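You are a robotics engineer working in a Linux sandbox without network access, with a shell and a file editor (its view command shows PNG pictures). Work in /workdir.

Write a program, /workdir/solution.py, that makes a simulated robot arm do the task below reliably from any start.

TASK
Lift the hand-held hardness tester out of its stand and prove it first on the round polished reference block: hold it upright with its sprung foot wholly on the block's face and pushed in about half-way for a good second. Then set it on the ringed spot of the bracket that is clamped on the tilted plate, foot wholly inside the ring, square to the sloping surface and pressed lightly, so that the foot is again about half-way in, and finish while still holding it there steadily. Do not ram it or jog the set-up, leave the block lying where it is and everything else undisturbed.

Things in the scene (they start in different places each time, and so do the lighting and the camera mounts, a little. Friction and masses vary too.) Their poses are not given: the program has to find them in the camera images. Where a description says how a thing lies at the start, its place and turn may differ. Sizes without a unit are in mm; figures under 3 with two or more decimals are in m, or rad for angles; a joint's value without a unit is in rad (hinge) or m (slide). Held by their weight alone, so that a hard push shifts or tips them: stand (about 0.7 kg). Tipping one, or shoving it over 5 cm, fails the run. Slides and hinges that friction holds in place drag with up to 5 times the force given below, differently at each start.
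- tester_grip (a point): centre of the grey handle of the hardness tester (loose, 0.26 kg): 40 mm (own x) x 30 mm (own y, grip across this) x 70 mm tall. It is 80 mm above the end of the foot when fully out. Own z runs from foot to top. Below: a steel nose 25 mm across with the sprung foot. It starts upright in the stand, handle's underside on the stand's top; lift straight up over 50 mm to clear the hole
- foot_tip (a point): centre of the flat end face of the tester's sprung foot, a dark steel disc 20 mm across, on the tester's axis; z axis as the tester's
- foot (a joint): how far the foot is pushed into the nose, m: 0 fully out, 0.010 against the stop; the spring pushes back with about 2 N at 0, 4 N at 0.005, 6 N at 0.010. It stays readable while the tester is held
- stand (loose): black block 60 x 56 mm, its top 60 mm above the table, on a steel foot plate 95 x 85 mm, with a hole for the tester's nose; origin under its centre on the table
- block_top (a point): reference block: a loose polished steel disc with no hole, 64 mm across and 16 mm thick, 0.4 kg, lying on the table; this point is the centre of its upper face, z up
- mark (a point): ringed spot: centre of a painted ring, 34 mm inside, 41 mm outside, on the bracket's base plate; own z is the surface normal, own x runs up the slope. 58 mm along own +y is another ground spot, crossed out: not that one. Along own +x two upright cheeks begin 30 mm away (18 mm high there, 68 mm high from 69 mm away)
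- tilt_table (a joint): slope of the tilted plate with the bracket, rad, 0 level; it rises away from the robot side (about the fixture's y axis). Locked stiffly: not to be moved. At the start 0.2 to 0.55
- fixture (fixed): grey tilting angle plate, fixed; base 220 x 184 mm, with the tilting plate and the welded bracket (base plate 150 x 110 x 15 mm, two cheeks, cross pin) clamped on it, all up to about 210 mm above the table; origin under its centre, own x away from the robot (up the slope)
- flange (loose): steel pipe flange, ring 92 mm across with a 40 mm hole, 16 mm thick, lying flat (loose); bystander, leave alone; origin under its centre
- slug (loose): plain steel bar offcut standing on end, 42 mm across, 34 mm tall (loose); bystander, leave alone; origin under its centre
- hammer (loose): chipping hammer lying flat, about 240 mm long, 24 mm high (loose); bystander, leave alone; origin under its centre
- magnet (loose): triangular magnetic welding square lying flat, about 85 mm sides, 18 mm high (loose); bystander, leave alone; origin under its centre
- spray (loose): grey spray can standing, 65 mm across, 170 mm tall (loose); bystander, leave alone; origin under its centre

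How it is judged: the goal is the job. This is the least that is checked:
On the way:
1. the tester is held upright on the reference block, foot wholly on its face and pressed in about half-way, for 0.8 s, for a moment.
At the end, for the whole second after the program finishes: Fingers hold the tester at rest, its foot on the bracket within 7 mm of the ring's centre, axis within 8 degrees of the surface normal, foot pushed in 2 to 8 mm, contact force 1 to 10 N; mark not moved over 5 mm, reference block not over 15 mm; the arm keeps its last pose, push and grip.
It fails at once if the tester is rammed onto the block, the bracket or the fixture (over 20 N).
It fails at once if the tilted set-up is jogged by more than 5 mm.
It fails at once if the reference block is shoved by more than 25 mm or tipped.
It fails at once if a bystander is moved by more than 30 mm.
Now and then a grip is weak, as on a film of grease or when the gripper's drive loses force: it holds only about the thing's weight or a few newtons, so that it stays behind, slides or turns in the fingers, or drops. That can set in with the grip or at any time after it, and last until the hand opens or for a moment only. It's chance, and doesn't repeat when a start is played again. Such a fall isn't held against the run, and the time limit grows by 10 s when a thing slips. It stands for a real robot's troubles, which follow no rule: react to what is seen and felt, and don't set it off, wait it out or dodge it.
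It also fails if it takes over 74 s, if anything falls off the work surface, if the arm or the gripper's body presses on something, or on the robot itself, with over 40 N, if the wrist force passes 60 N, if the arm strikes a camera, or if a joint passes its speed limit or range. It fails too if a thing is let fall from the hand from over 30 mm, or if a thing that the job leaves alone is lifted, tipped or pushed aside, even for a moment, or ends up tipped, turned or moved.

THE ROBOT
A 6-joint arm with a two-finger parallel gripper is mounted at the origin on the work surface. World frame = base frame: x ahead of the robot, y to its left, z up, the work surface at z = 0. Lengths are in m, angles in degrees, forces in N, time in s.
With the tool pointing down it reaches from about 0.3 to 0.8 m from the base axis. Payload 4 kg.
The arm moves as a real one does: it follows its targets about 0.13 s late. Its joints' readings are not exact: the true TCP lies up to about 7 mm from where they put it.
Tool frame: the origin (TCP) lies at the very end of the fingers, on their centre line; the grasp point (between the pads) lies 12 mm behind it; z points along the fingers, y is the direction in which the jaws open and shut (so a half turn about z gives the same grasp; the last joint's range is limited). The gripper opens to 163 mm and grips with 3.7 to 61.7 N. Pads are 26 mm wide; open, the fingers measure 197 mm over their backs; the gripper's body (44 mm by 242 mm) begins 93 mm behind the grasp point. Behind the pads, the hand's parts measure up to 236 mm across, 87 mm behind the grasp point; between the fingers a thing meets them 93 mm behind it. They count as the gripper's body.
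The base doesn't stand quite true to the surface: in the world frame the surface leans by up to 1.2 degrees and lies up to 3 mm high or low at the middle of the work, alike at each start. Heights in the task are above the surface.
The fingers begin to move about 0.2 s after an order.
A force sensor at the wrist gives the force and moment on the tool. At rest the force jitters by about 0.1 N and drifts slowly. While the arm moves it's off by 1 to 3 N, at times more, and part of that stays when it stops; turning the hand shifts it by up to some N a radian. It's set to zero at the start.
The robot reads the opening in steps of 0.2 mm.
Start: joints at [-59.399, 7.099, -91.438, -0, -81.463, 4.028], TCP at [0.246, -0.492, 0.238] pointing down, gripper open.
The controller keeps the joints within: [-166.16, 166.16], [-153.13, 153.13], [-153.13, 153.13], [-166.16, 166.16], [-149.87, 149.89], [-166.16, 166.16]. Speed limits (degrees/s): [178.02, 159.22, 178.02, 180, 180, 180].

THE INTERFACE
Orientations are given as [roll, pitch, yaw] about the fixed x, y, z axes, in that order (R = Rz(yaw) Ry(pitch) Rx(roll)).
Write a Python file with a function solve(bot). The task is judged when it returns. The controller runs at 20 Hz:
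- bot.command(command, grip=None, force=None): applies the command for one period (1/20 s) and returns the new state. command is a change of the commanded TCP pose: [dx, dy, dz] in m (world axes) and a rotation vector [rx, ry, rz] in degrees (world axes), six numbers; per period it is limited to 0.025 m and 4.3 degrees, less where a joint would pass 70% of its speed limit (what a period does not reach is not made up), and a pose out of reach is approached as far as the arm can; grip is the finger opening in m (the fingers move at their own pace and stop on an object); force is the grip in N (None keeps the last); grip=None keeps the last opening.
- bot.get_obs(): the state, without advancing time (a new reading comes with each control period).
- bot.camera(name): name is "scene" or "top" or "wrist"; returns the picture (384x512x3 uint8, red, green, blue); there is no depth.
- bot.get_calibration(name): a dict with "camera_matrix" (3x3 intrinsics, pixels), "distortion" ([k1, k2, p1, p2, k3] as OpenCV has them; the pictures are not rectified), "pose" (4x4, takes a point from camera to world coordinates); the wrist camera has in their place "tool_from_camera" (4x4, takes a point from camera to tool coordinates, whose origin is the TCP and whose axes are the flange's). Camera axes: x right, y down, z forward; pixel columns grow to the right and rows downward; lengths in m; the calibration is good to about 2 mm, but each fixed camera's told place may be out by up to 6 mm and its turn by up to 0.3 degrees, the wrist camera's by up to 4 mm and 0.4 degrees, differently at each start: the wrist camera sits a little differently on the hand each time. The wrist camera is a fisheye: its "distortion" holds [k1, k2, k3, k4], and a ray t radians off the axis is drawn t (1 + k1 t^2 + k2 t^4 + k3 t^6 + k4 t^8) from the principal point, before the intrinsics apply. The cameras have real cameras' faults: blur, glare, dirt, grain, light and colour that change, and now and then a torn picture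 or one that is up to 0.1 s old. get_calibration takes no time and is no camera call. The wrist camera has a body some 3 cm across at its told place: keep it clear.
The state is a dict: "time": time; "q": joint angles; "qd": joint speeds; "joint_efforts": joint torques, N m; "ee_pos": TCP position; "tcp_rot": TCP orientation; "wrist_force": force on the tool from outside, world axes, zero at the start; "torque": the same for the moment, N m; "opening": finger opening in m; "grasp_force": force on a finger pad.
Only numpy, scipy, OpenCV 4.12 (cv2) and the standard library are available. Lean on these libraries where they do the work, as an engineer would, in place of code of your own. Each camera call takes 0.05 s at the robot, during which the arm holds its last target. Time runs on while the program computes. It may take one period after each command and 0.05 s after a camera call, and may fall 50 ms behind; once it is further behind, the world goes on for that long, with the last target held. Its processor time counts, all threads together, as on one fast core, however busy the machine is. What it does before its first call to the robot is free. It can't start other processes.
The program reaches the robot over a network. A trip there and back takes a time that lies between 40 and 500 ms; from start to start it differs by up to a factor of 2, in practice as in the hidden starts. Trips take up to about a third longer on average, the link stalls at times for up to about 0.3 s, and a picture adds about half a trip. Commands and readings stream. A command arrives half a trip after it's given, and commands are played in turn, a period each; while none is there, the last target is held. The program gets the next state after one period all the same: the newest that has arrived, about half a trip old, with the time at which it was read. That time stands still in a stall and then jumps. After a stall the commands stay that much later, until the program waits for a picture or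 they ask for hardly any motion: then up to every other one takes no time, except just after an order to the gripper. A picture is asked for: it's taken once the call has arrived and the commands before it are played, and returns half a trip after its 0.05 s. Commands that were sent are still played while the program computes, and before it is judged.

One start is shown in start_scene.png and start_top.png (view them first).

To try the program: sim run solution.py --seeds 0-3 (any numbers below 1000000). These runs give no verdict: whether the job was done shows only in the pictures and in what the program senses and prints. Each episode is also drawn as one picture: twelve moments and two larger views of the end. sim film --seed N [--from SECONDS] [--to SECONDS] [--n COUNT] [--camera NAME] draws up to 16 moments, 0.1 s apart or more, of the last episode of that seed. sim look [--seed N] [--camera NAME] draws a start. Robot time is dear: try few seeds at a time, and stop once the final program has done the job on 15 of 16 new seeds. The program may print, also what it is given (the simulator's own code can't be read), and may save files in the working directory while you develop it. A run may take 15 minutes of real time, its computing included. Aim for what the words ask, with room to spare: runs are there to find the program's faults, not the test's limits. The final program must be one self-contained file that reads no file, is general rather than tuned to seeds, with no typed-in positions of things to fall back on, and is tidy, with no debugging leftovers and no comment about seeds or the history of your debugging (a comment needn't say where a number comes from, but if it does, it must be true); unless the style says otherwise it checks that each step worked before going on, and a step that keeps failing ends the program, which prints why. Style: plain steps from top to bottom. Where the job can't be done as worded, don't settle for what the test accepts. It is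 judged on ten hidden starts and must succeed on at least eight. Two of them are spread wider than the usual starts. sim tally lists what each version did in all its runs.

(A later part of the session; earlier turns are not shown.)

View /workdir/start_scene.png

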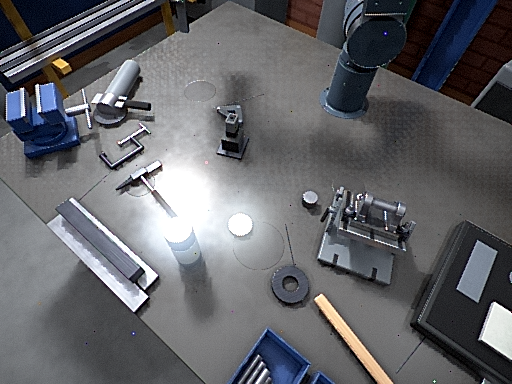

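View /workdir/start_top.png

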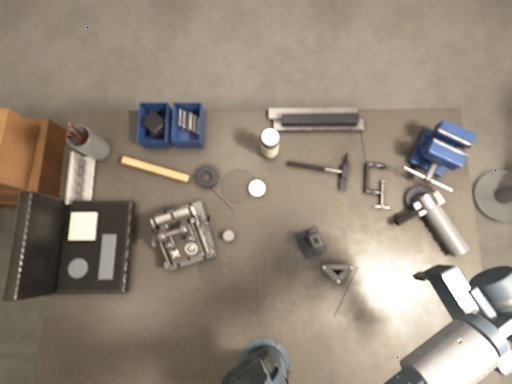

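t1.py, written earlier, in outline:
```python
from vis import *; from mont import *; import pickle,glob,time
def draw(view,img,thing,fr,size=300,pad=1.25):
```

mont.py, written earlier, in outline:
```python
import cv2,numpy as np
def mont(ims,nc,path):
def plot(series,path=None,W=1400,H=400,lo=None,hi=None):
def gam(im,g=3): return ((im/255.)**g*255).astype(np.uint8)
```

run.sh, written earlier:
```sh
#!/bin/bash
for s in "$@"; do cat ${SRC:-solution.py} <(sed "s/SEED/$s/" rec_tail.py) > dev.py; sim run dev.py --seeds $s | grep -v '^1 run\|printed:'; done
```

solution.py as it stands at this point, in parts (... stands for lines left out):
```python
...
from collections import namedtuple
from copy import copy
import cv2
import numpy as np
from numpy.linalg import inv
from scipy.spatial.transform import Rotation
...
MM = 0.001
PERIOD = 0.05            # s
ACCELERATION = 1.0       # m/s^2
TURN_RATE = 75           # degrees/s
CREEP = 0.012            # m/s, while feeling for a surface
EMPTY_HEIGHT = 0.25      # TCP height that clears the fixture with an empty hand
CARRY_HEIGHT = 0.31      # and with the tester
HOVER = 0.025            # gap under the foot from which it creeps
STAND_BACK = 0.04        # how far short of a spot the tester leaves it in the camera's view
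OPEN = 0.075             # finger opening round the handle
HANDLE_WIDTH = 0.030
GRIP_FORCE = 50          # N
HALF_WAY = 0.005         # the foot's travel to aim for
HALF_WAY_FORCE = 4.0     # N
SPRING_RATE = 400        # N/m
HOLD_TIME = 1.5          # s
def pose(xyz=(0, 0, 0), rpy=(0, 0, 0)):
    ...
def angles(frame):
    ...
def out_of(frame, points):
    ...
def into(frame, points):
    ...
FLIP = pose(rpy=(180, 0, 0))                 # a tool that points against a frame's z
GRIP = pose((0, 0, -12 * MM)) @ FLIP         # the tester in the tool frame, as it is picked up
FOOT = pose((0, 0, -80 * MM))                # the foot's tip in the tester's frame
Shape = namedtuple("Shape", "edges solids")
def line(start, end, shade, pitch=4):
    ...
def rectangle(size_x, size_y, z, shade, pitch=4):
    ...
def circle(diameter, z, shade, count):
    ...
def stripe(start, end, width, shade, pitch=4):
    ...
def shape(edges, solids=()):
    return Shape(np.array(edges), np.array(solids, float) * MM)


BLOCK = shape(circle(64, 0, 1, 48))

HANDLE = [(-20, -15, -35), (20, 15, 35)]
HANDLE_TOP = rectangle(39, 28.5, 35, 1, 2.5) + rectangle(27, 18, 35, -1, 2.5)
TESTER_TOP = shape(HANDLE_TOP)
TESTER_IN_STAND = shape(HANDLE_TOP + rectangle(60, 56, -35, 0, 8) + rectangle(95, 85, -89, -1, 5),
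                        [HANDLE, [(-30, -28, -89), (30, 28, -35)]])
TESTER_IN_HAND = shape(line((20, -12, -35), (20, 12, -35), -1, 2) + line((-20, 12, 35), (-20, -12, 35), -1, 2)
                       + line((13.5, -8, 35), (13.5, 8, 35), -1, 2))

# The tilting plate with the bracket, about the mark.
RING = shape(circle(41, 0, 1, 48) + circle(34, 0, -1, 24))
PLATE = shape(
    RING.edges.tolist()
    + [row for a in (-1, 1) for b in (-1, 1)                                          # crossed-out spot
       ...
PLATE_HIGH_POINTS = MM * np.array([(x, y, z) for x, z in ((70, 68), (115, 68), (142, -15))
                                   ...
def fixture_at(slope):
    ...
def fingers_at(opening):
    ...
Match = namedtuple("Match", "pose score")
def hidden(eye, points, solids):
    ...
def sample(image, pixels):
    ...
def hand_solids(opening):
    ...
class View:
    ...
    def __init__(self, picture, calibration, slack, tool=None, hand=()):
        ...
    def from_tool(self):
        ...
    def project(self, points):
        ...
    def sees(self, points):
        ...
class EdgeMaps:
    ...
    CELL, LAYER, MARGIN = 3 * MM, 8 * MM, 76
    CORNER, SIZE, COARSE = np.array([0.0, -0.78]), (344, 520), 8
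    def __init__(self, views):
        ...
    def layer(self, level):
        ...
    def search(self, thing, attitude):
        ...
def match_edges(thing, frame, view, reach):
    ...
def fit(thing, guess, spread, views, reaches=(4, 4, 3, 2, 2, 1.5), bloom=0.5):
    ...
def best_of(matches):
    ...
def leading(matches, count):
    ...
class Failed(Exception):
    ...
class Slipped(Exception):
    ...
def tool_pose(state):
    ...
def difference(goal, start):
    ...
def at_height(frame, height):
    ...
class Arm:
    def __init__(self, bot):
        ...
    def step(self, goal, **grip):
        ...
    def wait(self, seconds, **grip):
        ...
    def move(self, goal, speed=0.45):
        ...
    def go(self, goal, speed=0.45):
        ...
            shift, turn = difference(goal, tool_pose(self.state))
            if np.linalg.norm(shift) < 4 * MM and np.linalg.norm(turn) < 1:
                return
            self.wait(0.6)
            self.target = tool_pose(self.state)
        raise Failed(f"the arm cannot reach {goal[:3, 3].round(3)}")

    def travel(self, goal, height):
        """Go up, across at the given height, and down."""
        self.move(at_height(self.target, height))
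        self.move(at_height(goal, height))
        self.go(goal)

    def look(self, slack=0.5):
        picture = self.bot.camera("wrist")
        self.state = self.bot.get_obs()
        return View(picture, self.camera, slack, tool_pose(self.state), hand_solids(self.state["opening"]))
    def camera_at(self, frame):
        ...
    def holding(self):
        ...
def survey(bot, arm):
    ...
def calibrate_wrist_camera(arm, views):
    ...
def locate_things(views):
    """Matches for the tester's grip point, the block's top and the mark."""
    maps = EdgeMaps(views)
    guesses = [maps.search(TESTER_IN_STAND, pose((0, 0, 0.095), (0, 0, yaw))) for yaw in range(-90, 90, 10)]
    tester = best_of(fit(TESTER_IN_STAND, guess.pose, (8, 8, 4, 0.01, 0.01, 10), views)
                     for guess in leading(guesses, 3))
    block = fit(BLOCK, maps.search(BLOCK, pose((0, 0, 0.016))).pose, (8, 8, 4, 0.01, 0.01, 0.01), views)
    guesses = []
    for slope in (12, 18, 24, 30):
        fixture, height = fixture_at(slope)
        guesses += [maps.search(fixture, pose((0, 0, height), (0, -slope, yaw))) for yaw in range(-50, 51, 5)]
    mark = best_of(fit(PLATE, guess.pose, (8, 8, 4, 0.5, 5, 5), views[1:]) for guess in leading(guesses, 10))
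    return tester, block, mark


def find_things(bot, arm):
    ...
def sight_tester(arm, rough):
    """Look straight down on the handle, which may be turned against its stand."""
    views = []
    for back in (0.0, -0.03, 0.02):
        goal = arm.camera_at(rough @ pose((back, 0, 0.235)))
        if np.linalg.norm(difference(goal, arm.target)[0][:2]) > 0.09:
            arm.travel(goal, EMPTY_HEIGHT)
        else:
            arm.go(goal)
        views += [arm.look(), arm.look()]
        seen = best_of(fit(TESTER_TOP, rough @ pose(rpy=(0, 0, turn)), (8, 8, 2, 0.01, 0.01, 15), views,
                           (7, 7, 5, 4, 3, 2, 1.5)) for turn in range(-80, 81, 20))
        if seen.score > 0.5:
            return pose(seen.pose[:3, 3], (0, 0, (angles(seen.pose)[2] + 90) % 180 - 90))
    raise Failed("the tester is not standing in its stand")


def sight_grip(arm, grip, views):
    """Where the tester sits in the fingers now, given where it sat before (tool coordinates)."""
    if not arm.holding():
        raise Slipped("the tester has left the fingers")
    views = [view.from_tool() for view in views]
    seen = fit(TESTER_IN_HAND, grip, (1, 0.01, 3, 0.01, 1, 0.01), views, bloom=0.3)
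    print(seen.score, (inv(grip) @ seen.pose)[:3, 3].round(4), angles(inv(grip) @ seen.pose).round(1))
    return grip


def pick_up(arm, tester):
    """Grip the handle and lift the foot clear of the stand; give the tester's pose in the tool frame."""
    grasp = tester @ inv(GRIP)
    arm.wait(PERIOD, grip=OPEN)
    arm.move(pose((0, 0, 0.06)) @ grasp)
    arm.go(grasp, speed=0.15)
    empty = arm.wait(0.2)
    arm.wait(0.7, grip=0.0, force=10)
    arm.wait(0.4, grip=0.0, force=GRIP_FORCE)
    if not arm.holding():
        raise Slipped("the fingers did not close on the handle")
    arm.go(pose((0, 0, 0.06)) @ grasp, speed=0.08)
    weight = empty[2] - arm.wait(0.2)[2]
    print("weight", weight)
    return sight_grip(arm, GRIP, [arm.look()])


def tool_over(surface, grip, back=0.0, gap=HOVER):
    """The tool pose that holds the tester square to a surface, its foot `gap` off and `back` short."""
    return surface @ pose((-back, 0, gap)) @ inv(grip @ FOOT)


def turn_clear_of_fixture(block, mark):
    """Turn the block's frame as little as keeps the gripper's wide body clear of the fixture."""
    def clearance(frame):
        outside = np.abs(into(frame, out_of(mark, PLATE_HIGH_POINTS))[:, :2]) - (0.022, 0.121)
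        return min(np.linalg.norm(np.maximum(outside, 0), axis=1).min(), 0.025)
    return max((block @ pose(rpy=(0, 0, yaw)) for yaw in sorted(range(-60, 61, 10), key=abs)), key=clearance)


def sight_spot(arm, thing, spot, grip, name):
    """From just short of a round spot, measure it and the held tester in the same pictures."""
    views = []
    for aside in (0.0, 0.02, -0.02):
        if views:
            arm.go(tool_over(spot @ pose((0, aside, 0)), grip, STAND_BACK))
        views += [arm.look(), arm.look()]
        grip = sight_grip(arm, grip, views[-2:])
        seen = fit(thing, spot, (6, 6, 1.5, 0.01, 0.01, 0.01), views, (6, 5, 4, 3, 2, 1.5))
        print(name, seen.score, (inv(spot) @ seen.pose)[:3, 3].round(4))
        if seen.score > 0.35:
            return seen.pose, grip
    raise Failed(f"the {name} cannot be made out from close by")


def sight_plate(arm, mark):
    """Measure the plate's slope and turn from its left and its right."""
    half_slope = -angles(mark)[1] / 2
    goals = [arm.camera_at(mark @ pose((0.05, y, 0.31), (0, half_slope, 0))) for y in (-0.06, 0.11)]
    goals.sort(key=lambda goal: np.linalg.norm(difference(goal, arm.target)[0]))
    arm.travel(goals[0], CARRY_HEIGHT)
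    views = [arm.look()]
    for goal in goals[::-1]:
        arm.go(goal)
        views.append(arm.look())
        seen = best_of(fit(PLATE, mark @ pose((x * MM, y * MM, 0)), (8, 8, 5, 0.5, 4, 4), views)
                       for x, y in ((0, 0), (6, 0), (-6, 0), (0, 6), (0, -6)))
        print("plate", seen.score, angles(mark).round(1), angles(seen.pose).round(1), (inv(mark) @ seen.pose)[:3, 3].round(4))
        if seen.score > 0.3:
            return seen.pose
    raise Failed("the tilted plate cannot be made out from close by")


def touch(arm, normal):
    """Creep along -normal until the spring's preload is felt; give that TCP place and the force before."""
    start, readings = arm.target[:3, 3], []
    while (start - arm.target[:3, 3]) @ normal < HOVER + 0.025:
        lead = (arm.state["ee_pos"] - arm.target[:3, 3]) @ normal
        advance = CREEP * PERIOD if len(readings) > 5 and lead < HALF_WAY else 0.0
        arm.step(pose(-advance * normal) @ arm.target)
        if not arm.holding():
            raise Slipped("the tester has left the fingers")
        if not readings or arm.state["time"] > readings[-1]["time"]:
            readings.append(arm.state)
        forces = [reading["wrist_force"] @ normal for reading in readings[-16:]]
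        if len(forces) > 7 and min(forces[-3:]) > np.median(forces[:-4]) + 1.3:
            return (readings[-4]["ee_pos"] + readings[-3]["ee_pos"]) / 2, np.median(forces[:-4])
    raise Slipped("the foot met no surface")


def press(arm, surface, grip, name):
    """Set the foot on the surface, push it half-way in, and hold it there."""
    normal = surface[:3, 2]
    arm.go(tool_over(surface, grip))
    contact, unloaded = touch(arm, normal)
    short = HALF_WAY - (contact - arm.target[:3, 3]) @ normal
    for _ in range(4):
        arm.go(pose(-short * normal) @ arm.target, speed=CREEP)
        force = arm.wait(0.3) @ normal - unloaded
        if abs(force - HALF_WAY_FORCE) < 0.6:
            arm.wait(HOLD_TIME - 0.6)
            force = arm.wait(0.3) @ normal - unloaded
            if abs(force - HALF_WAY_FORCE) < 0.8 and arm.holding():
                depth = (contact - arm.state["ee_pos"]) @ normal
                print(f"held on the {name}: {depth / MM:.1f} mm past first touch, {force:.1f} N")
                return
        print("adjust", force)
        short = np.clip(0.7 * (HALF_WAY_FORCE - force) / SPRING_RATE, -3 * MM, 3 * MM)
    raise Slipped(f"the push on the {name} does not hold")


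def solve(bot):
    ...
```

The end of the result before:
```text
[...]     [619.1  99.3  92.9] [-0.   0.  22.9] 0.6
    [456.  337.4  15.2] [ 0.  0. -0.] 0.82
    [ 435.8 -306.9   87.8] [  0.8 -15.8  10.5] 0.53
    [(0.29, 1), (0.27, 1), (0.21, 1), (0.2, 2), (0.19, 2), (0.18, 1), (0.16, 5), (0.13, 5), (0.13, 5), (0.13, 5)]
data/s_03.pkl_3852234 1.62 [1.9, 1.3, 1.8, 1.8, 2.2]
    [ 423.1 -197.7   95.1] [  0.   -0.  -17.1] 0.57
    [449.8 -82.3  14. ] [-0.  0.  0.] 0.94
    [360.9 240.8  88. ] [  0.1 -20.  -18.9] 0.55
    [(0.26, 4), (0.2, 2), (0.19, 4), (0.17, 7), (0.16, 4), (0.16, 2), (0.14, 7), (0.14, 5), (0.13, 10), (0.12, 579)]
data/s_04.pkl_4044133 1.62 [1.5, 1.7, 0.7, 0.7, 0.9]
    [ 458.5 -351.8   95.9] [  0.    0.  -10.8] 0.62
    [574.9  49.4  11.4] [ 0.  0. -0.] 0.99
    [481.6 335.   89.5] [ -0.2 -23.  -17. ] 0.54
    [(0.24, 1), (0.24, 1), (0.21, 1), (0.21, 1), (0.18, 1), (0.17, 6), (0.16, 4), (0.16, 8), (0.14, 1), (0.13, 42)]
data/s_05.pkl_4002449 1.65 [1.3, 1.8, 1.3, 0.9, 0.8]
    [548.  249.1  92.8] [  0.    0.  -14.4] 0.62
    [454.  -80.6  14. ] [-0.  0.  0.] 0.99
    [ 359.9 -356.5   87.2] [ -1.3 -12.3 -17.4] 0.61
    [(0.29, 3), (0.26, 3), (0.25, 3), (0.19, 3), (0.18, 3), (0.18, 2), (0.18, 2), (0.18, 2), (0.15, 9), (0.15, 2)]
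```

```bash
cd /workdir; ./run.sh 0 2 11
```

```text
seed 0: ran (42.96 s, 1.82 s of it while the program computed)
  peaks (forces smoothed over 0.04 s; joint_speed as a share of its limit): {'wrist_N': 3.58, 'joint_speed': 0.36}
    edges matched: tester 0.59, block 0.87, bracket 0.56
    weight 2.391958141443913
    0.3374080171194518 [ 0.0005 -0.     -0.0027] [0. 1. 0.]
    0.5823059816709992 [ 0.0003 -0.     -0.0027] [0.  1.5 0. ]
    reference block 0.5801688082867634 [0.0004 0.001  0.0003]
    adjust 4.657109053699128
    held on the reference block: 3.7 mm past first touch, 3.7 N
    plate 0.4640593924788161 [  1.  -16.2  10.8] [  1.1 -15.4  10.4] [ 0.0008 -0.0007 -0.0027]
    0.6165412069955204 [-0.0003 -0.     -0.0007] [0.  2.1 0. ]
    ringed spot 0.4924634141700198 [0.0016 0.0001 0.0009]
    held on the ringed spot: 4.7 mm past first touch, 4.3 N
seed 0 drawn, picture: /workdir/pics/film_12_0.png
seed 2: ran (40.18 s, 1.73 s of it while the program computed)
  peaks (forces smoothed over 0.04 s; joint_speed as a share of its limit): {'wrist_N': 4.17, 'joint_speed': 0.46}
    edges matched: tester 0.48, block 0.97, bracket 0.48
    weight 2.8469686572691213
    0.5087287023071427 [ 0.0004  0.     -0.0055] [-0.   0.1 -0. ]
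    0.376685024649974 [-0.0004 -0.     -0.0019] [0.  1.9 0. ]
    reference block 0.9960669591443527 [ 0.0028 -0.0005 -0.0005]
    held on the reference block: 4.8 mm past first touch, 4.2 N
    plate 0.7054206405587047 [ -0.9 -23.2 -16.6] [ -0.8 -23.  -16.6] [-0.0006 -0.0003 -0.0008]
    0.7268046932141106 [-0.0005 -0.     -0.0053] [-0.   1.1 -0. ]
    ringed spot 0.9883978608416414 [ 0.0001 -0.0007 -0.0009]
    held on the ringed spot: 4.8 mm past first touch, 3.9 N
seed 2 drawn, picture: /workdir/pics/film_13_2.png
seed 11: ran (37.59 s, 1.63 s of it while the program computed)
  peaks (forces smoothed over 0.04 s; joint_speed as a share of its limit): {'wrist_N': 4.57, 'joint_speed': 0.55}
    edges matched: tester 0.56, block 0.82, bracket 0.57
    weight 3.2446844806055086
    0.33426140762620615 [ 0.0008  0.     -0.003 ] [0.  0.8 0. ]
    0.527216653369208 [ 0.0005 -0.     -0.0029] [-0.   1.6 -0. ]
    reference block 0.9184952705909655 [ 0.0009 -0.0005 -0.0002]
    held on the reference block: 4.8 mm past first touch, 4.1 N
    plate 0.7070113265823179 [  0.2 -20.1 -18.9] [  0.1 -19.9 -19. ] [ 0.0011 -0.0001 -0.0001]
    0.5202610257561318 [ 0.0001  0.     -0.0026] [-0.   2.1 -0. ]
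    ringed spot 0.9805884180405108 [ 0.0005 -0.0003 -0.0001]
    held on the ringed spot: 4.7 mm past first touch, 4.2 N
seed 11 drawn, picture: /workdir/pics/film_14_11.png
```

```bash
cd /workdir; cat > t7.py <<'E'
from t1 import draw,fmt; from mont import *; from solution import *; import pickle,sys,types
def load(s):
    d=pickle.load(open(f'data/r_{s}.pkl','rb')); W=[q for q in d['pics'] if q[0]=='wrist']
    a=types.SimpleNamespace(state=W[0][2],camera=dict(d['cal']['wrist']))
    mk=lambda q:View(q[1],a.camera,.5,tool_pose(q[2]),hand_solids(q[2]['opening']))
    calibrate_wrist_camera(a,[mk(q) for q in W[:3]]); return d,[(q,mk(q)) for q in W]
if __name__=='__main__':
  ims=[]
  for s in sys.argv[1:]:
    d,W=load(s); H=[w for w in W if w[0][2]['opening']<.04]
    for i in(0,1,3,-2,-1):
        q,v=H[min(i,len(H)-1)]; ims.append(draw(v.from_tool(),q[1],TESTER_IN_HAND,GRIP,400,1.7))
  mont(ims,5,'/tmp/a.png')
E
python3 t7.py 0 2 11
```

View /tmp/a.png

View /workdir/pics/film_14_11.png

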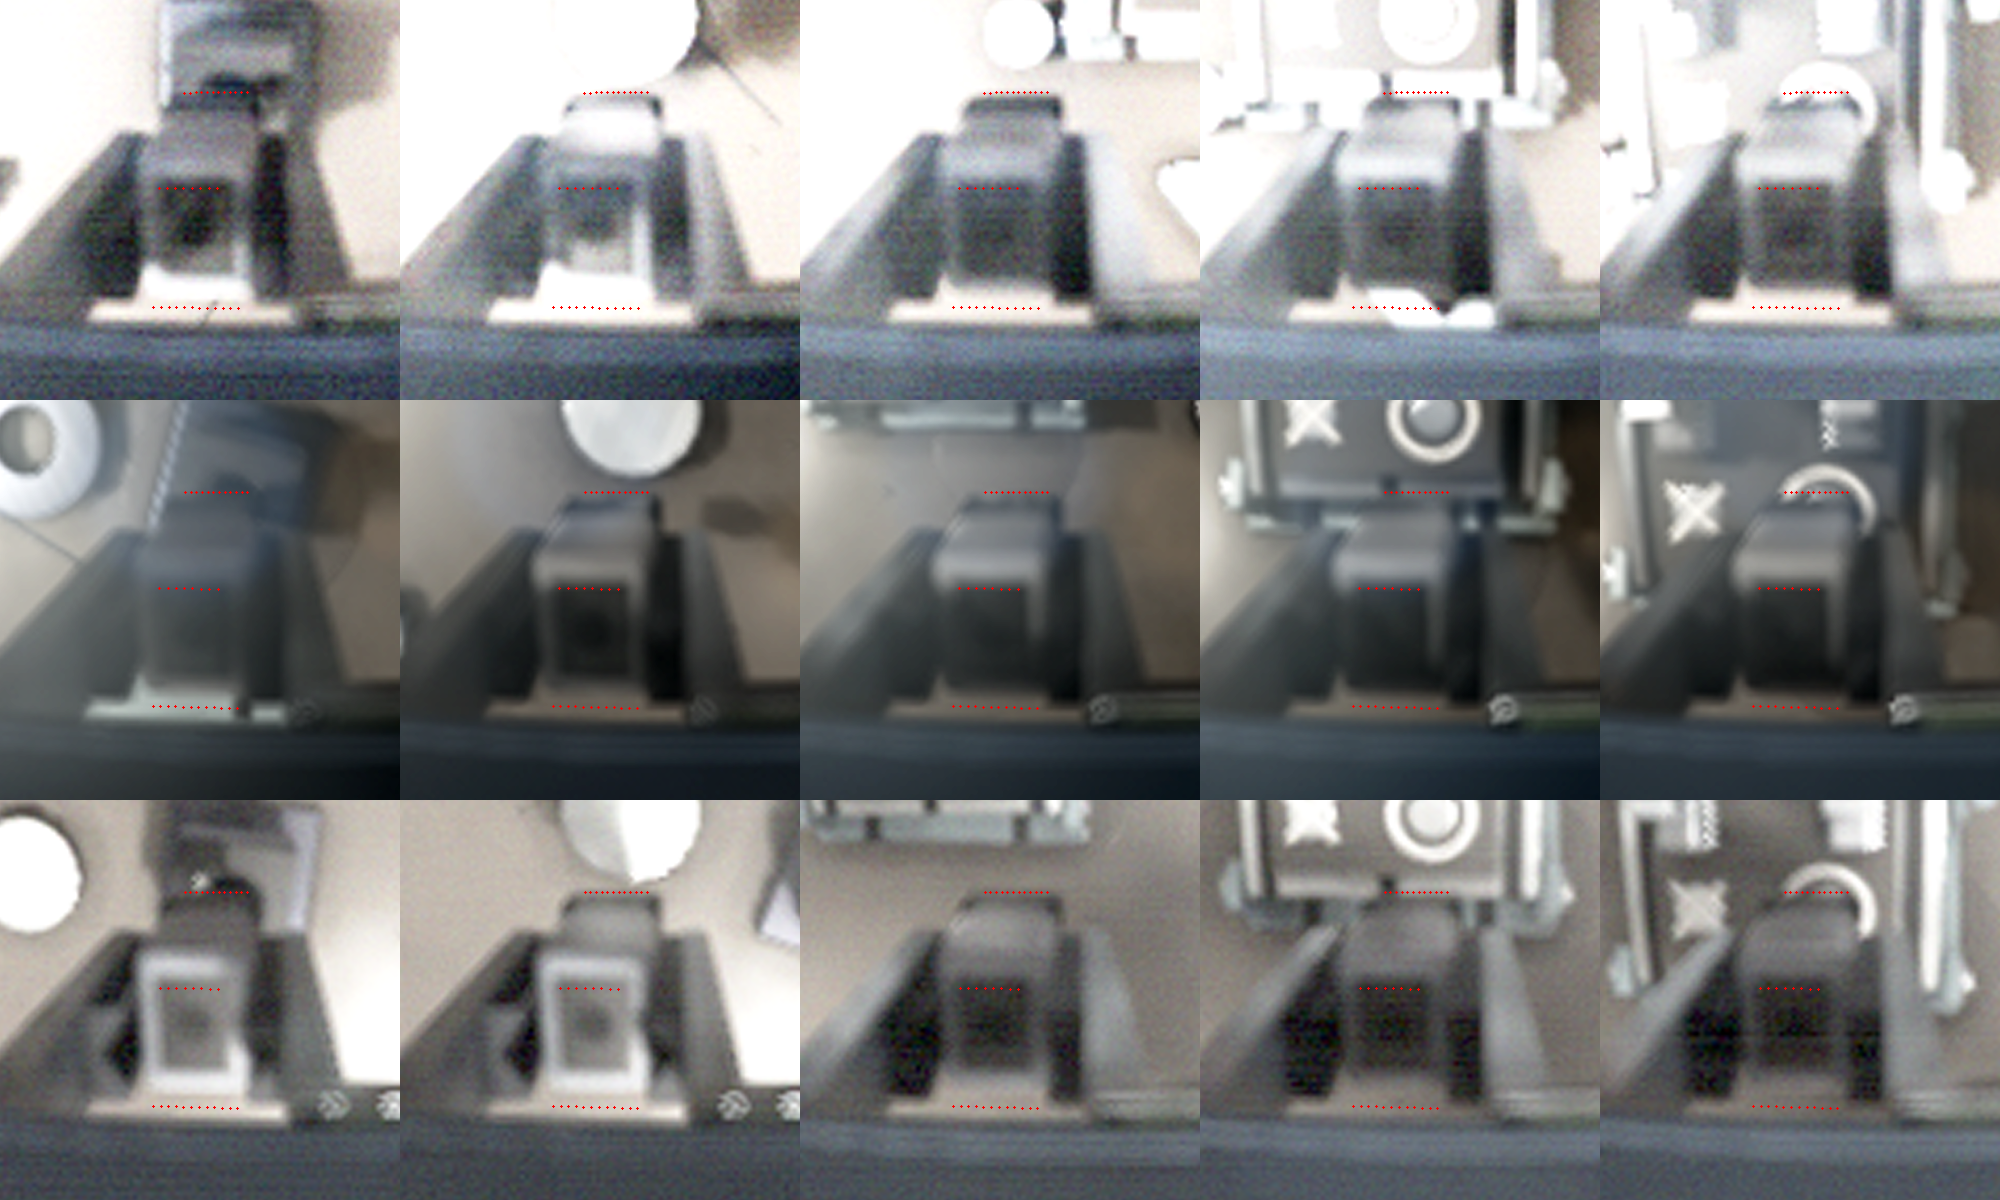

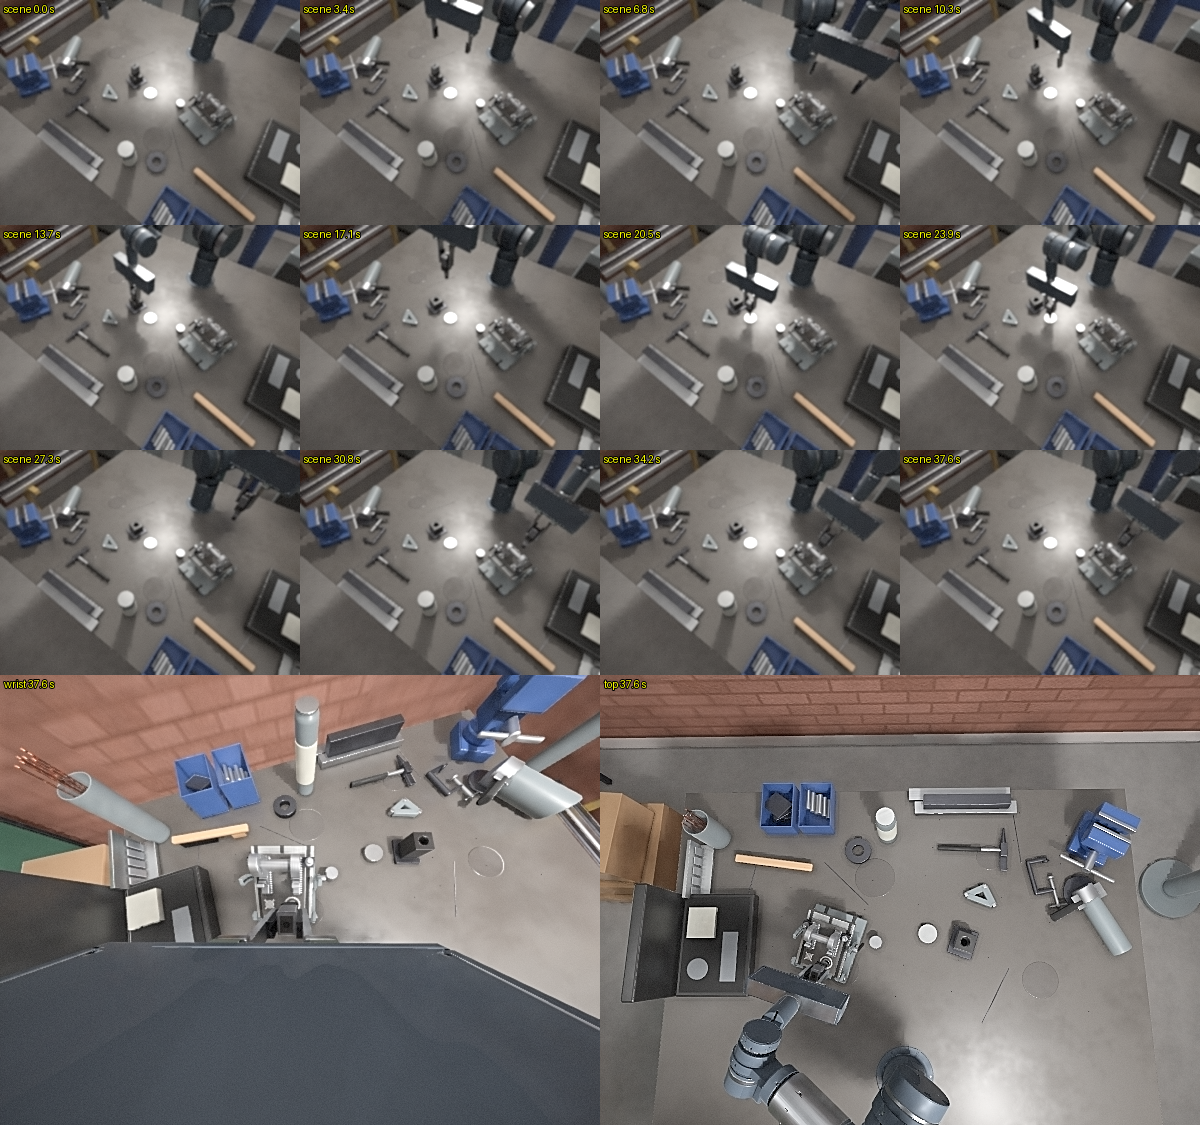

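```bash
cd /workdir; cat > t8.py <<'E'
from t7 import *
for s in sys.argv[1:]:
    d,W=load(s); L=d['log']
    g=[l[2] for l in L if l[1].get('force')==GRIP_FORCE][0]; G=tool_pose(g)@GRIP
    print(s,'grasp centre',fmt(G))
    V=[v for q,v in W[3:5]]
    print('  top only close',fmt(fit(TESTER_TOP,G,(8,8,20,.01,.01,15),V).pose))
    print('  top only all  ',fmt(fit(TESTER_TOP,G,(8,8,20,.01,.01,15),[v for q,v in W[:5]]).pose))
    H=[v for q,v in W if q[2]['opening']<.04]; b=H[1].tool@GRIP@FOOT@pose((.04,0,-.025))
    print('  block close',fmt(fit(BLOCK,b,(8,8,20,.01,.01,.01),H[1:3]).pose),'all',fmt(fit(BLOCK,b,(8,8,20,.01,.01,.01),H[1:3]+[v for q,v in W[:3]]).pose))
    zs=np.array([l[2]['ee_pos'][2] for l in L]); i=np.argmin(zs+(np.array([l[2]['time'] for l in L])<g['time']+3)); print('  lowest tcp',zs[i],'-> block top',zs[i]+.005-.068)
E
python3 t8.py 0 2 11; python3 -c "
from t7 import *
d=pickle.load(open('data/p1.pkl','rb')); ims=[]
for i,(x,y) in((7,(355,205)),(1,(362,172))): ims.append(cv2.resize(d['pics'][i][1][y-40:y+40,x-40:x+40,::-1],(640,640),interpolation=cv2.INTER_CUBIC))
d=pickle.load(open('data/r_2.pkl','rb')); x,y=260,238; ims.append(cv2.resize(d['pics'][0][1][y-30:y+30,x-30:x+30,::-1],(640,640),interpolation=cv2.INTER_CUBIC))
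mont(ims,3,'/tmp/a.png')"
```

View /tmp/a.png

```text
0 grasp centre [ 466.7 -360.4   93.4] [ 0.  -0.  -1.1]
  top only close [ 466.8 -360.7   87.8] [ 0.  -0.  -1.8]
  top only all   [ 466.1 -360.8   88. ] [ 0.  -0.  -1.5]
  block close [611.7 195.7  20.8] [ 0.  -0.1 -0. ] all [611.1 195.2   9.2] [ 0.  -0.1 -0. ]
  lowest tcp 0.07478315807028733 -> block top 0.011783158070287333
2 grasp centre [665.5  94.7  90.3] [ -0.   -0.  -13.7]
  top only close [665.5  95.2  85.5] [ -0.   -0.  -13.6]
  top only all   [665.6  94.9  86.4] [ -0.   -0.  -13.6]
  block close [ 593.2 -257.2    4.8] [ 0. -0.  0.] all [ 592.9 -257.9    8.3] [ 0. -0.  0.]
  lowest tcp 0.07570765091905352 -> block top 0.012707650919053515
11 grasp centre [ 424.7 -199.5   96.5] [  0.   -0.  -11.9]
  top only close [ 424.6 -199.4   96.2] [  0.   -0.  -13.1]
  top only all   [ 424.4 -199.4   93.9] [  0.   -0.  -13.1]
  block close [451.3 -83.   11.9] [0. 0. 0.] all [451.  -83.   13.6] [0. 0. 0.]
  lowest tcp 0.08326362660773268 -> block top 0.020263626607732677
```

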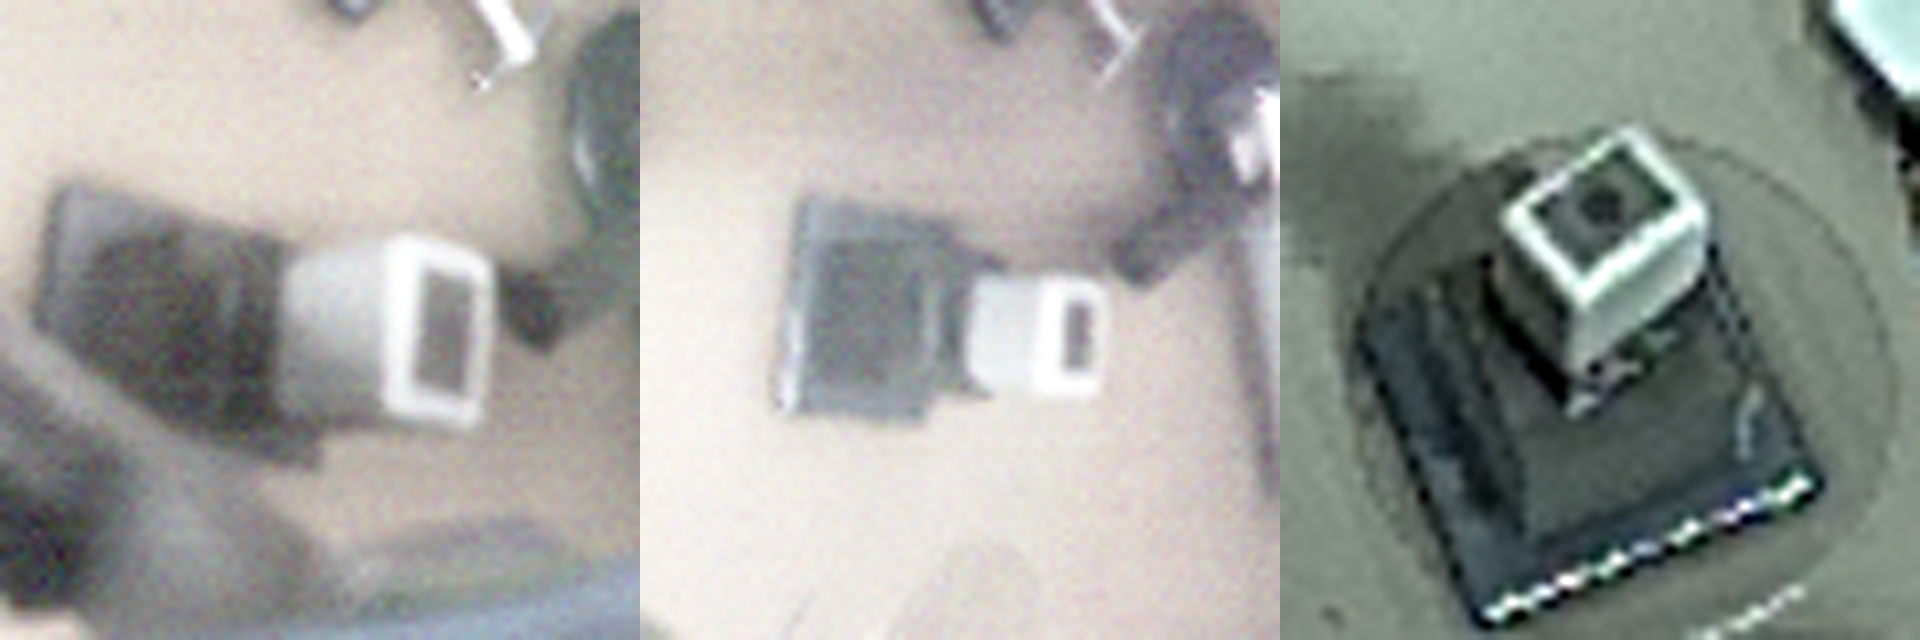

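```bash
cd /workdir; python3 - <<'E'
s=open('solution.py').read()
def rep(a,b):
    global s
    assert a in s,a
    s=s.replace(a,b)
def fn(name,nxt,new):
    global s
    a=s.index("def "+name+"("); b=s.index("def "+nxt+"(") if nxt else len(s); s=s[:a]+new+s[b:]
rep('''shape(line((20, -12, -35), (20, 12, -35), -1, 2) + line((-20, 12, 35), (-20, -12, 35), -1, 2)
                       + line((13.5, -8, 35), (13.5, 8, 35), -1, 2))''','''shape(line((18, -12, -35), (18, 12, -35), -1, 1.5) + line((-19.5, 11, 35), (-19.5, -11, 35), 0, 2)
                       + line((13.5, -8, 35), (13.5, 8, 35), -1, 1.5) + rectangle(27, 18, 35, -1, 5))''')
rep('''    return tester, block, mark

''','''
    # Last, by the wrist views alone: they share the arm's own error.
    return [Match(fit(thing, match.pose, (5, 5, 5, 0.01, 0.01, 0.01), views[2:]).pose, match.score)
            for thing, match in ((TESTER_IN_STAND, tester), (BLOCK, block), (PLATE, mark))]

''')
fn('sight_grip','tool_over','''def sight_grip(arm, grip, views):
    """Where the tester sits in the fingers now, given where it sat before (tool coordinates)."""
    if not arm.holding():
        raise Slipped("the tester has left the fingers")
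    views = [view.from_tool() for view in views]
    same = fit(TESTER_IN_HAND, grip, (0.3, 0.01, 3, 0.01, 0.3, 0.01), views, (3, 2, 1.5))
    moved = best_of(fit(TESTER_IN_HAND, grip @ pose(rpy=(0, turn, 0)) @ pose((0, 0, slide * MM)),
                        (0.5, 0.01, 5, 0.01, 3, 0.01), views, (3, 2, 1.5))
                    for slide in range(-40, 21, 10) for turn in range(-12, 13, 6))
    print("  grip", round(same.score, 2), ((inv(GRIP) @ same.pose)[:3, 3] / MM).round(1), "|", round(moved.score, 2), ((inv(GRIP) @ moved.pose)[:3, 3] / MM).round(1), angles(inv(GRIP) @ moved.pose).round(1))  #DBG
    if moved.score > max(0.45, same.score + 0.2):
        print("the tester has shifted in the fingers")
        return moved.pose
    return grip @ pose((0, 0, into(grip, same.pose[:3, 3])[2]))


def pick_up(arm, tester):
    """Grip the handle and lift the foot clear of the stand; give the tester's pose in the tool frame."""
    grasp = tester @ inv(GRIP)
    arm.move(pose((0, 0, 0.06)) @ grasp)
    arm.go(grasp, speed=0.15)
    arm.wait(0.7, grip=0.0, force=10)
    arm.wait(0.4, grip=0.0, force=GRIP_FORCE)
    if not arm.holding():
        raise Slipped("the fingers did not close on the handle")
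    arm.go(pose((0, 0, 0.06)) @ grasp, speed=0.08)
    grip = sight_grip(arm, GRIP, [arm.look(), arm.look()])
    if np.linalg.norm(difference(grip @ FOOT, GRIP @ FOOT)[0]) > 10 * MM:
        raise Slipped("the tester slid while it was lifted")
    return grip


def put_back(arm, tester, grip):
    """Return the tester to its stand, if it is still held, and open the hand clear of it."""
    if arm.holding():
        seat = tester @ FOOT
        arm.reach(tool_over(seat, grip, gap=0.065), CARRY_HEIGHT)
        grip = sight_grip(arm, grip, [arm.look(), arm.look()])
        arm.move(tool_over(seat, grip, gap=0.055))
        arm.go(tool_over(seat, grip, gap=0.010), speed=0.08)
        touch(arm, seat[:3, 2], CREEP / 3)
    arm.wait(0.6, grip=OPEN)
    arm.move(at_height(arm.target, max(arm.target[2, 3], tester[2, 3] + 0.065)))


''')
rep('''    def travel(self, goal, height):
        """Go up, across at the given height, and down."""
        self.move(at_height(self.target, height))
        self.move(at_height(goal, height))
''','''    def reach(self, goal, height):
        """Go to the goal; unless it is close by, go up, across at the given height, and down."""
        if np.linalg.norm(difference(goal, self.target)[0][:2]) > 0.075:
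            self.move(at_height(self.target, height))
            self.move(at_height(goal, height))
''')
rep('''        goal = arm.camera_at(rough @ pose((back, 0, 0.235)))
        if np.linalg.norm(difference(goal, arm.target)[0][:2]) > 0.09:
            arm.travel(goal, EMPTY_HEIGHT)
        else:
            arm.go(goal)
''','''        arm.reach(arm.camera_at(rough @ pose((back, 0, 0.235))), EMPTY_HEIGHT)
''')
rep('''stand."""
    views = []
''','''stand."""
    arm.wait(PERIOD, grip=OPEN)
    views = []
''')
s=s.replace("arm.travel(","arm.reach(")
rep("def touch(arm, normal):","def touch(arm, normal, speed):"); rep("advance = CREEP * PERIOD if len(readings) > 5 and lead < HALF_WAY","advance = speed * PERIOD if len(readings) > 5 and lead < 1.5 * MM + 0.35 * speed"); rep("touch(arm, normal)\n","touch(arm, normal, CREEP)\n    print('  gap', ((tool_over(surface, grip)[:3, 3] - contact) @ normal / MM).round(1), arm.state['time'])  #DBG\n")
fn('solve',None,'''def set_on(arm, thing, spot, grip, name):
    """Press the foot onto the middle of a round spot; again if the tester turned in the fingers meanwhile."""
    for _ in range(2):
        spot, grip = sight_spot(arm, thing, spot, grip, name)
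        press(arm, spot, grip, name)
        grip = sight_grip(arm, grip, [arm.look(), arm.look()])
        foot = inv(spot) @ tool_pose(arm.state) @ grip @ FOOT
        if np.linalg.norm(foot[:2, 3]) < 4 * MM and foot[2, 2] > np.cos(np.radians(4)):
            return grip
        arm.move(pose(HOVER * spot[:3, 2]) @ arm.target, speed=0.08)
    raise Slipped("the tester keeps turning in the fingers")


def do_job(bot, arm):
    tester, block, mark = find_things(bot, arm)
    block = turn_clear_of_fixture(block, mark)
    proved = False
    for _ in range(3):
        grip = GRIP
        try:
            tester = sight_tester(arm, tester)
            grip = pick_up(arm, tester)
            if not proved:
                arm.reach(tool_over(block, grip, STAND_BACK), CARRY_HEIGHT)
                grip = set_on(arm, BLOCK, block, grip, "reference block")
                proved = True
                arm.move(pose((0, 0, HOVER)) @ arm.target, speed=0.08)
            mark = sight_plate(arm, mark)
            grip = sight_grip(arm, grip, [arm.look()])
            set_on(arm, RING, mark, grip, "ringed spot")
            return
        except Slipped as reason:
            print(f"gripping anew: {reason}")
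            put_back(arm, tester, grip)
    raise Failed("the tester slipped in every grip")


def solve(bot):
    try:
        do_job(bot, Arm(bot))
        print("done")
    except (Failed, Slipped) as reason:
        print(f"stopped: {reason}")
''')
rep('''        if views:
            arm.go(tool_over(spot''','''        arm.go(tool_over(spot''')
rep('''        print(name, seen.score, (inv(spot) @ seen.pose)[:3, 3].round(4))''','''        print(" ", name, round(seen.score, 2), (inv(spot) @ seen.pose)[:3, 3].round(4))  #DBG''')
rep('''[:3, 3].round(4))
        if seen.score > 0.3:''','''[:3, 3].round(4))  #DBG
        if seen.score > 0.3:''')
rep('print("adjust", force)','print("  adjust", force)  #DBG')
rep('''        if seen.score > 0.5:''','''        print("  tester", round(seen.score, 2), (inv(rough) @ seen.pose)[:3, 3].round(4), angles(seen.pose).round())  #DBG
        if seen.score > 0.5:''')
open('solution.py','w').write(s)
E
./run.sh 1 3 4 5 6 7
```

```text
seed 1: ran (40.78 s, 2.17 s of it while the program computed)
  peaks (forces smoothed over 0.04 s; joint_speed as a share of its limit): {'wrist_N': 3.76, 'joint_speed': 0.28}
    edges matched: tester 0.67, block 0.98, bracket 0.70
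      tester 0.95 [-0.0005  0.0029 -0.0002] [-0.  0.  3.]
      grip 0.42 [ 0.  -0.  -3.6] | 0.52 [ 1.9  0.  -8.1] [-0.  -5.6  0. ]
      grip 0.47 [ 0.  0. -4.] | 0.48 [ 0.1  0.  -4.9] [-0.  -0.7 -0. ]
      reference block 0.99 [ 0.0036 -0.0007 -0.0002]
      gap 28.2 23.4667
    held on the reference block: 4.8 mm past first touch, 4.0 N
      grip 0.68 [-0.   0.  -3.5] | 0.68 [ 0.  0. -3.] [-0.   0.5  0. ]
    plate 0.645972266691172 [ -0.2 -14.2   6.7] [  0.1 -14.5   6.6] [0.0001 0.0013 0.0006]
      grip 0.64 [ 0.   0.  -3.4] | 0.64 [ 0.  -0.  -3.3] [ 0.   0.1 -0. ]
      grip 0.68 [-0.1 -0.  -3.1] | 0.71 [-0.  -0.  -2.3] [ 0.   0.9 -0. ]
      ringed spot 0.86 [ 0.0003 -0.0001  0.0002]
      gap 27.6 36.7833
    held on the ringed spot: 4.8 mm past first touch, 4.1 N
      grip 0.72 [-0.  -0.  -3.2] | 0.74 [-0.2 -0.  -2.4] [ 0.   1.4 -0. ]
    done
seed 1 drawn, picture: /workdir/pics/film_15_1.png
seed 3: ran (41.44 s, 2.32 s of it while the program computed)
  peaks (forces smoothed over 0.04 s; joint_speed as a share of its limit): {'wrist_N': 5.04, 'joint_speed': 0.64}
    edges matched: tester 0.63, block 0.96, bracket 0.61
      tester 0.96 [ 0.0004 -0.0006  0.0011] [ 0.  0. 53.]
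      grip 0.67 [-0.  -0.  -3.4] | 0.75 [  0.2   0.  -16.2] [-0.  -7.2  0. ]
      grip 0.55 [-0. -0. -3.] | 0.65 [  1.2   0.  -12.9] [-0.  -7.4  0. ]
      reference block 1.0 [ 0.0023 -0.0008 -0.0002]
      gap 25.3 23.1083
    held on the reference block: 4.8 mm past first touch, 3.7 N
      grip 0.7 [-0.1 -0.  -3.1] | 0.79 [ 1.6 -0.   6.3] [0.  2.3 0. ]
    plate 0.7293211479859028 [ -0.4 -14.1  -1. ] [  0.  -14.3  -1.3] [-0.0018  0.0011 -0.0023]
      grip 0.46 [ 0.  -0.  -4.1] | 0.52 [  2.4   0.  -14. ] [-0.  -8.9  0. ]
      grip 0.47 [ 0.  -0.  -3.9] | 0.61 [  1.3   0.  -14.6] [-0.  -7.1  0. ]
      ringed spot 0.97 [-0.     -0.0008 -0.0005]
      gap 26.0 37.5
    held on the ringed spot: 4.7 mm past first touch, 4.0 N
      grip 0.47 [ 0.  -0.  -3.7] | 0.64 [  0.8  -0.  -14.2] [ 0.  -5.7 -0. ]
    done
seed 3 drawn, picture: /workdir/pics/film_16_3.png
seed 4: ran (43.4 s, 2.14 s of it while the program computed)
  peaks (forces smoothed over 0.04 s; joint_speed as a share of its limit): {'wrist_N': 3.84, 'joint_speed': 0.49}
    edges matched: tester 0.58, block 0.99, bracket 0.60
      tester 0.95 [ 0.0006  0.0015 -0.0001] [  0.   0. -10.]
      grip 0.73 [ 0.2  0.  -2.3] | 0.73 [ 0.5 -0.  -1.4] [-0.   0.6 -0. ]
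      grip 0.65 [ 0.   0.  -4.4] | 0.71 [ -4.3   0.  -38.8] [-0.   5.5 -0. ]
      reference block 0.99 [ 0.0028 -0.0015  0.0002]
      gap 29.0 24.1333
    held on the reference block: 4.8 mm past first touch, 4.0 N
      grip 0.61 [-0.1  0.  -4.4] | 0.77 [1.3 0.  3.9] [-0.   2.5 -0. ]
    plate 0.7313264775785351 [  0.8 -27.5 -16.8] [  0.8 -28.3 -16.9] [-0.001  -0.0006 -0.001 ]
      grip 0.94 [ 0. -0. -4.] | 0.94 [ 0.1 -0.  -3.6] [ 0.   0.3 -0. ]
      grip 0.6 [ 0.1  0.  -3.2] | 0.75 [ 0.3 -0.  -1.4] [0. 1. 0.]
      ringed spot 0.97 [ 0.0006 -0.0003  0.0001]
      gap 23.8 39.1667
    held on the ringed spot: 4.9 mm past first touch, 4.0 N
      grip 0.6 [ 0.1  0.  -2.7] | 0.59 [ 0.3 -0.  -0.9] [ 0.   1.3 -0. ]
    done
seed 4 drawn, picture: /workdir/pics/film_17_4.png
seed 5: ran (40.65 s, 2.12 s of it while the program computed)
  peaks (forces smoothed over 0.04 s; joint_speed as a share of its limit): {'wrist_N': 4.92, 'joint_speed': 0.26}
    edges matched: tester 0.61, block 0.99, bracket 0.75
      tester 0.98 [-0.0006  0.0005 -0.0001] [-0.  0.  4.]
      grip 0.74 [-0.  -0.  -1.4] | 0.74 [-0.1 -0.  -1.6] [ 0. -0. -0.]
      grip 0.74 [-0.1 -0.  -1.7] | 0.75 [-0.  -0.  -0.9] [ 0.   0.5 -0. ]
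      reference block 0.99 [0.0001 0.0021 0.0003]
      gap 27.2 23.175
    held on the reference block: 4.8 mm past first touch, 4.0 N
      grip 0.82 [-0.2 -0.  -1.3] | 0.93 [-0.6 -0.  -1.1] [0.  1.2 0. ]
    plate 0.7489820535987982 [ -0.7 -11.  -17.3] [ -0.3 -11.2 -17.2] [ 0.0014  0.0016 -0.0018]
      grip 0.82 [ 0.  -0.  -1.1] | 0.82 [ 0.1 -0.  -1.3] [-0.  -0.4 -0. ]
      grip 0.84 [-0.2 -0.  -1. ] | 0.84 [-0.3 -0.  -1.1] [ 0.   0.4 -0. ]
      ringed spot 0.95 [ 0.0006 -0.     -0.    ]
      gap 25.6 36.4667
    held on the ringed spot: 4.8 mm past first touch, 4.0 N
      grip 0.65 [-0.1 -0.  -1.1] | 0.72 [-0.2 -0.  -0. ] [ 0.   1.1 -0. ]
    done
seed 5 drawn, picture: /workdir/pics/film_18_5.png
seed 6: ran (40.28 s, 2.33 s of it while the program computed)
  peaks (forces smoothed over 0.04 s; joint_speed as a share of its limit): {'wrist_N': 3.67, 'joint_speed': 0.39}
    edges matched: tester 0.52, block 0.95, bracket 0.52
      tester 0.6 [-0.0013  0.0083  0.001 ] [ -0.   0. -35.]
      grip 0.43 [ 0.1 -0.  -5.6] | 0.59 [ 0.  -0.  -5.7] [ 0.   1.3 -0. ]
      grip 0.19 [-0. -0. -7.] | 0.43 [  0.9   0.  -14.3] [-0.  -5.5 -0. ]
      reference block 0.93 [ 0.0003  0.0008 -0.0002]
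      gap 25.3 23.1083
    held on the reference block: 4.8 mm past first touch, 4.5 N
      grip 0.61 [-0.1 -0.  -9.1] | 0.62 [-0.3 -0.  -9.5] [0. 0. 0.]
    plate 0.611233794144295 [ -1.7 -25.9  -5.6] [ -1.1 -27.1  -5.6] [ 0.0027  0.0009 -0.0015]
      grip 0.39 [ 0.  -0.  -8.4] | 0.58 [-1.1 -0.   2.1] [ 0.  -6.9  0. ]
      grip 0.62 [-0.2 -0.  -7.3] | 0.63 [-0.3 -0.  -6.6] [-0.   1.4 -0. ]
      ringed spot 0.49 [ 0.0002 -0.0003  0.0001]
      gap 26.0 36.3
    held on the ringed spot: 4.7 mm past first touch, 4.0 N
      grip 0.51 [-0.   0.  -6.9] | 0.52 [-0.  0. -7.] [-0.  -0.1 -0. ]
    done
seed 6 drawn, picture: /workdir/pics/film_19_6.png
seed 7: ran (29.09 s, 2.3 s of it while the program computed)
  peaks (forces smoothed over 0.04 s; joint_speed as a share of its limit): {'wrist_N': 56.99, 'joint_speed': 0.28}
    edges matched: tester 0.64, block 0.99, bracket 0.67
      tester 0.95 [ 0.0004  0.0013 -0.    ] [ -0.   0. -20.]
      grip 0.32 [ 0.1  0.  -1.8] | 0.66 [  1.3   0.  -12.7] [-0.  -6.4 -0. ]
    the tester has shifted in the fingers
    gripping anew: the tester slid while it was lifted
      grip 0.3 [ 0.1  0.  -1.8] | 0.66 [  1.4   0.  -12.8] [-0.  -6.8 -0. ]
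    the tester has shifted in the fingers
      tester 0.25 [-0.0077  0.0013  0.0004] [-0. -0.  9.]
      tester 0.16 [-0.005  -0.0011  0.0012] [  0.  -0. -36.]
      tester 0.18 [0.0007 0.0004 0.0013] [   0.   -0. -105.]
    stopped: the tester is not standing in its stand
seed 7 drawn, picture: /workdir/pics/film_20_7.png
```

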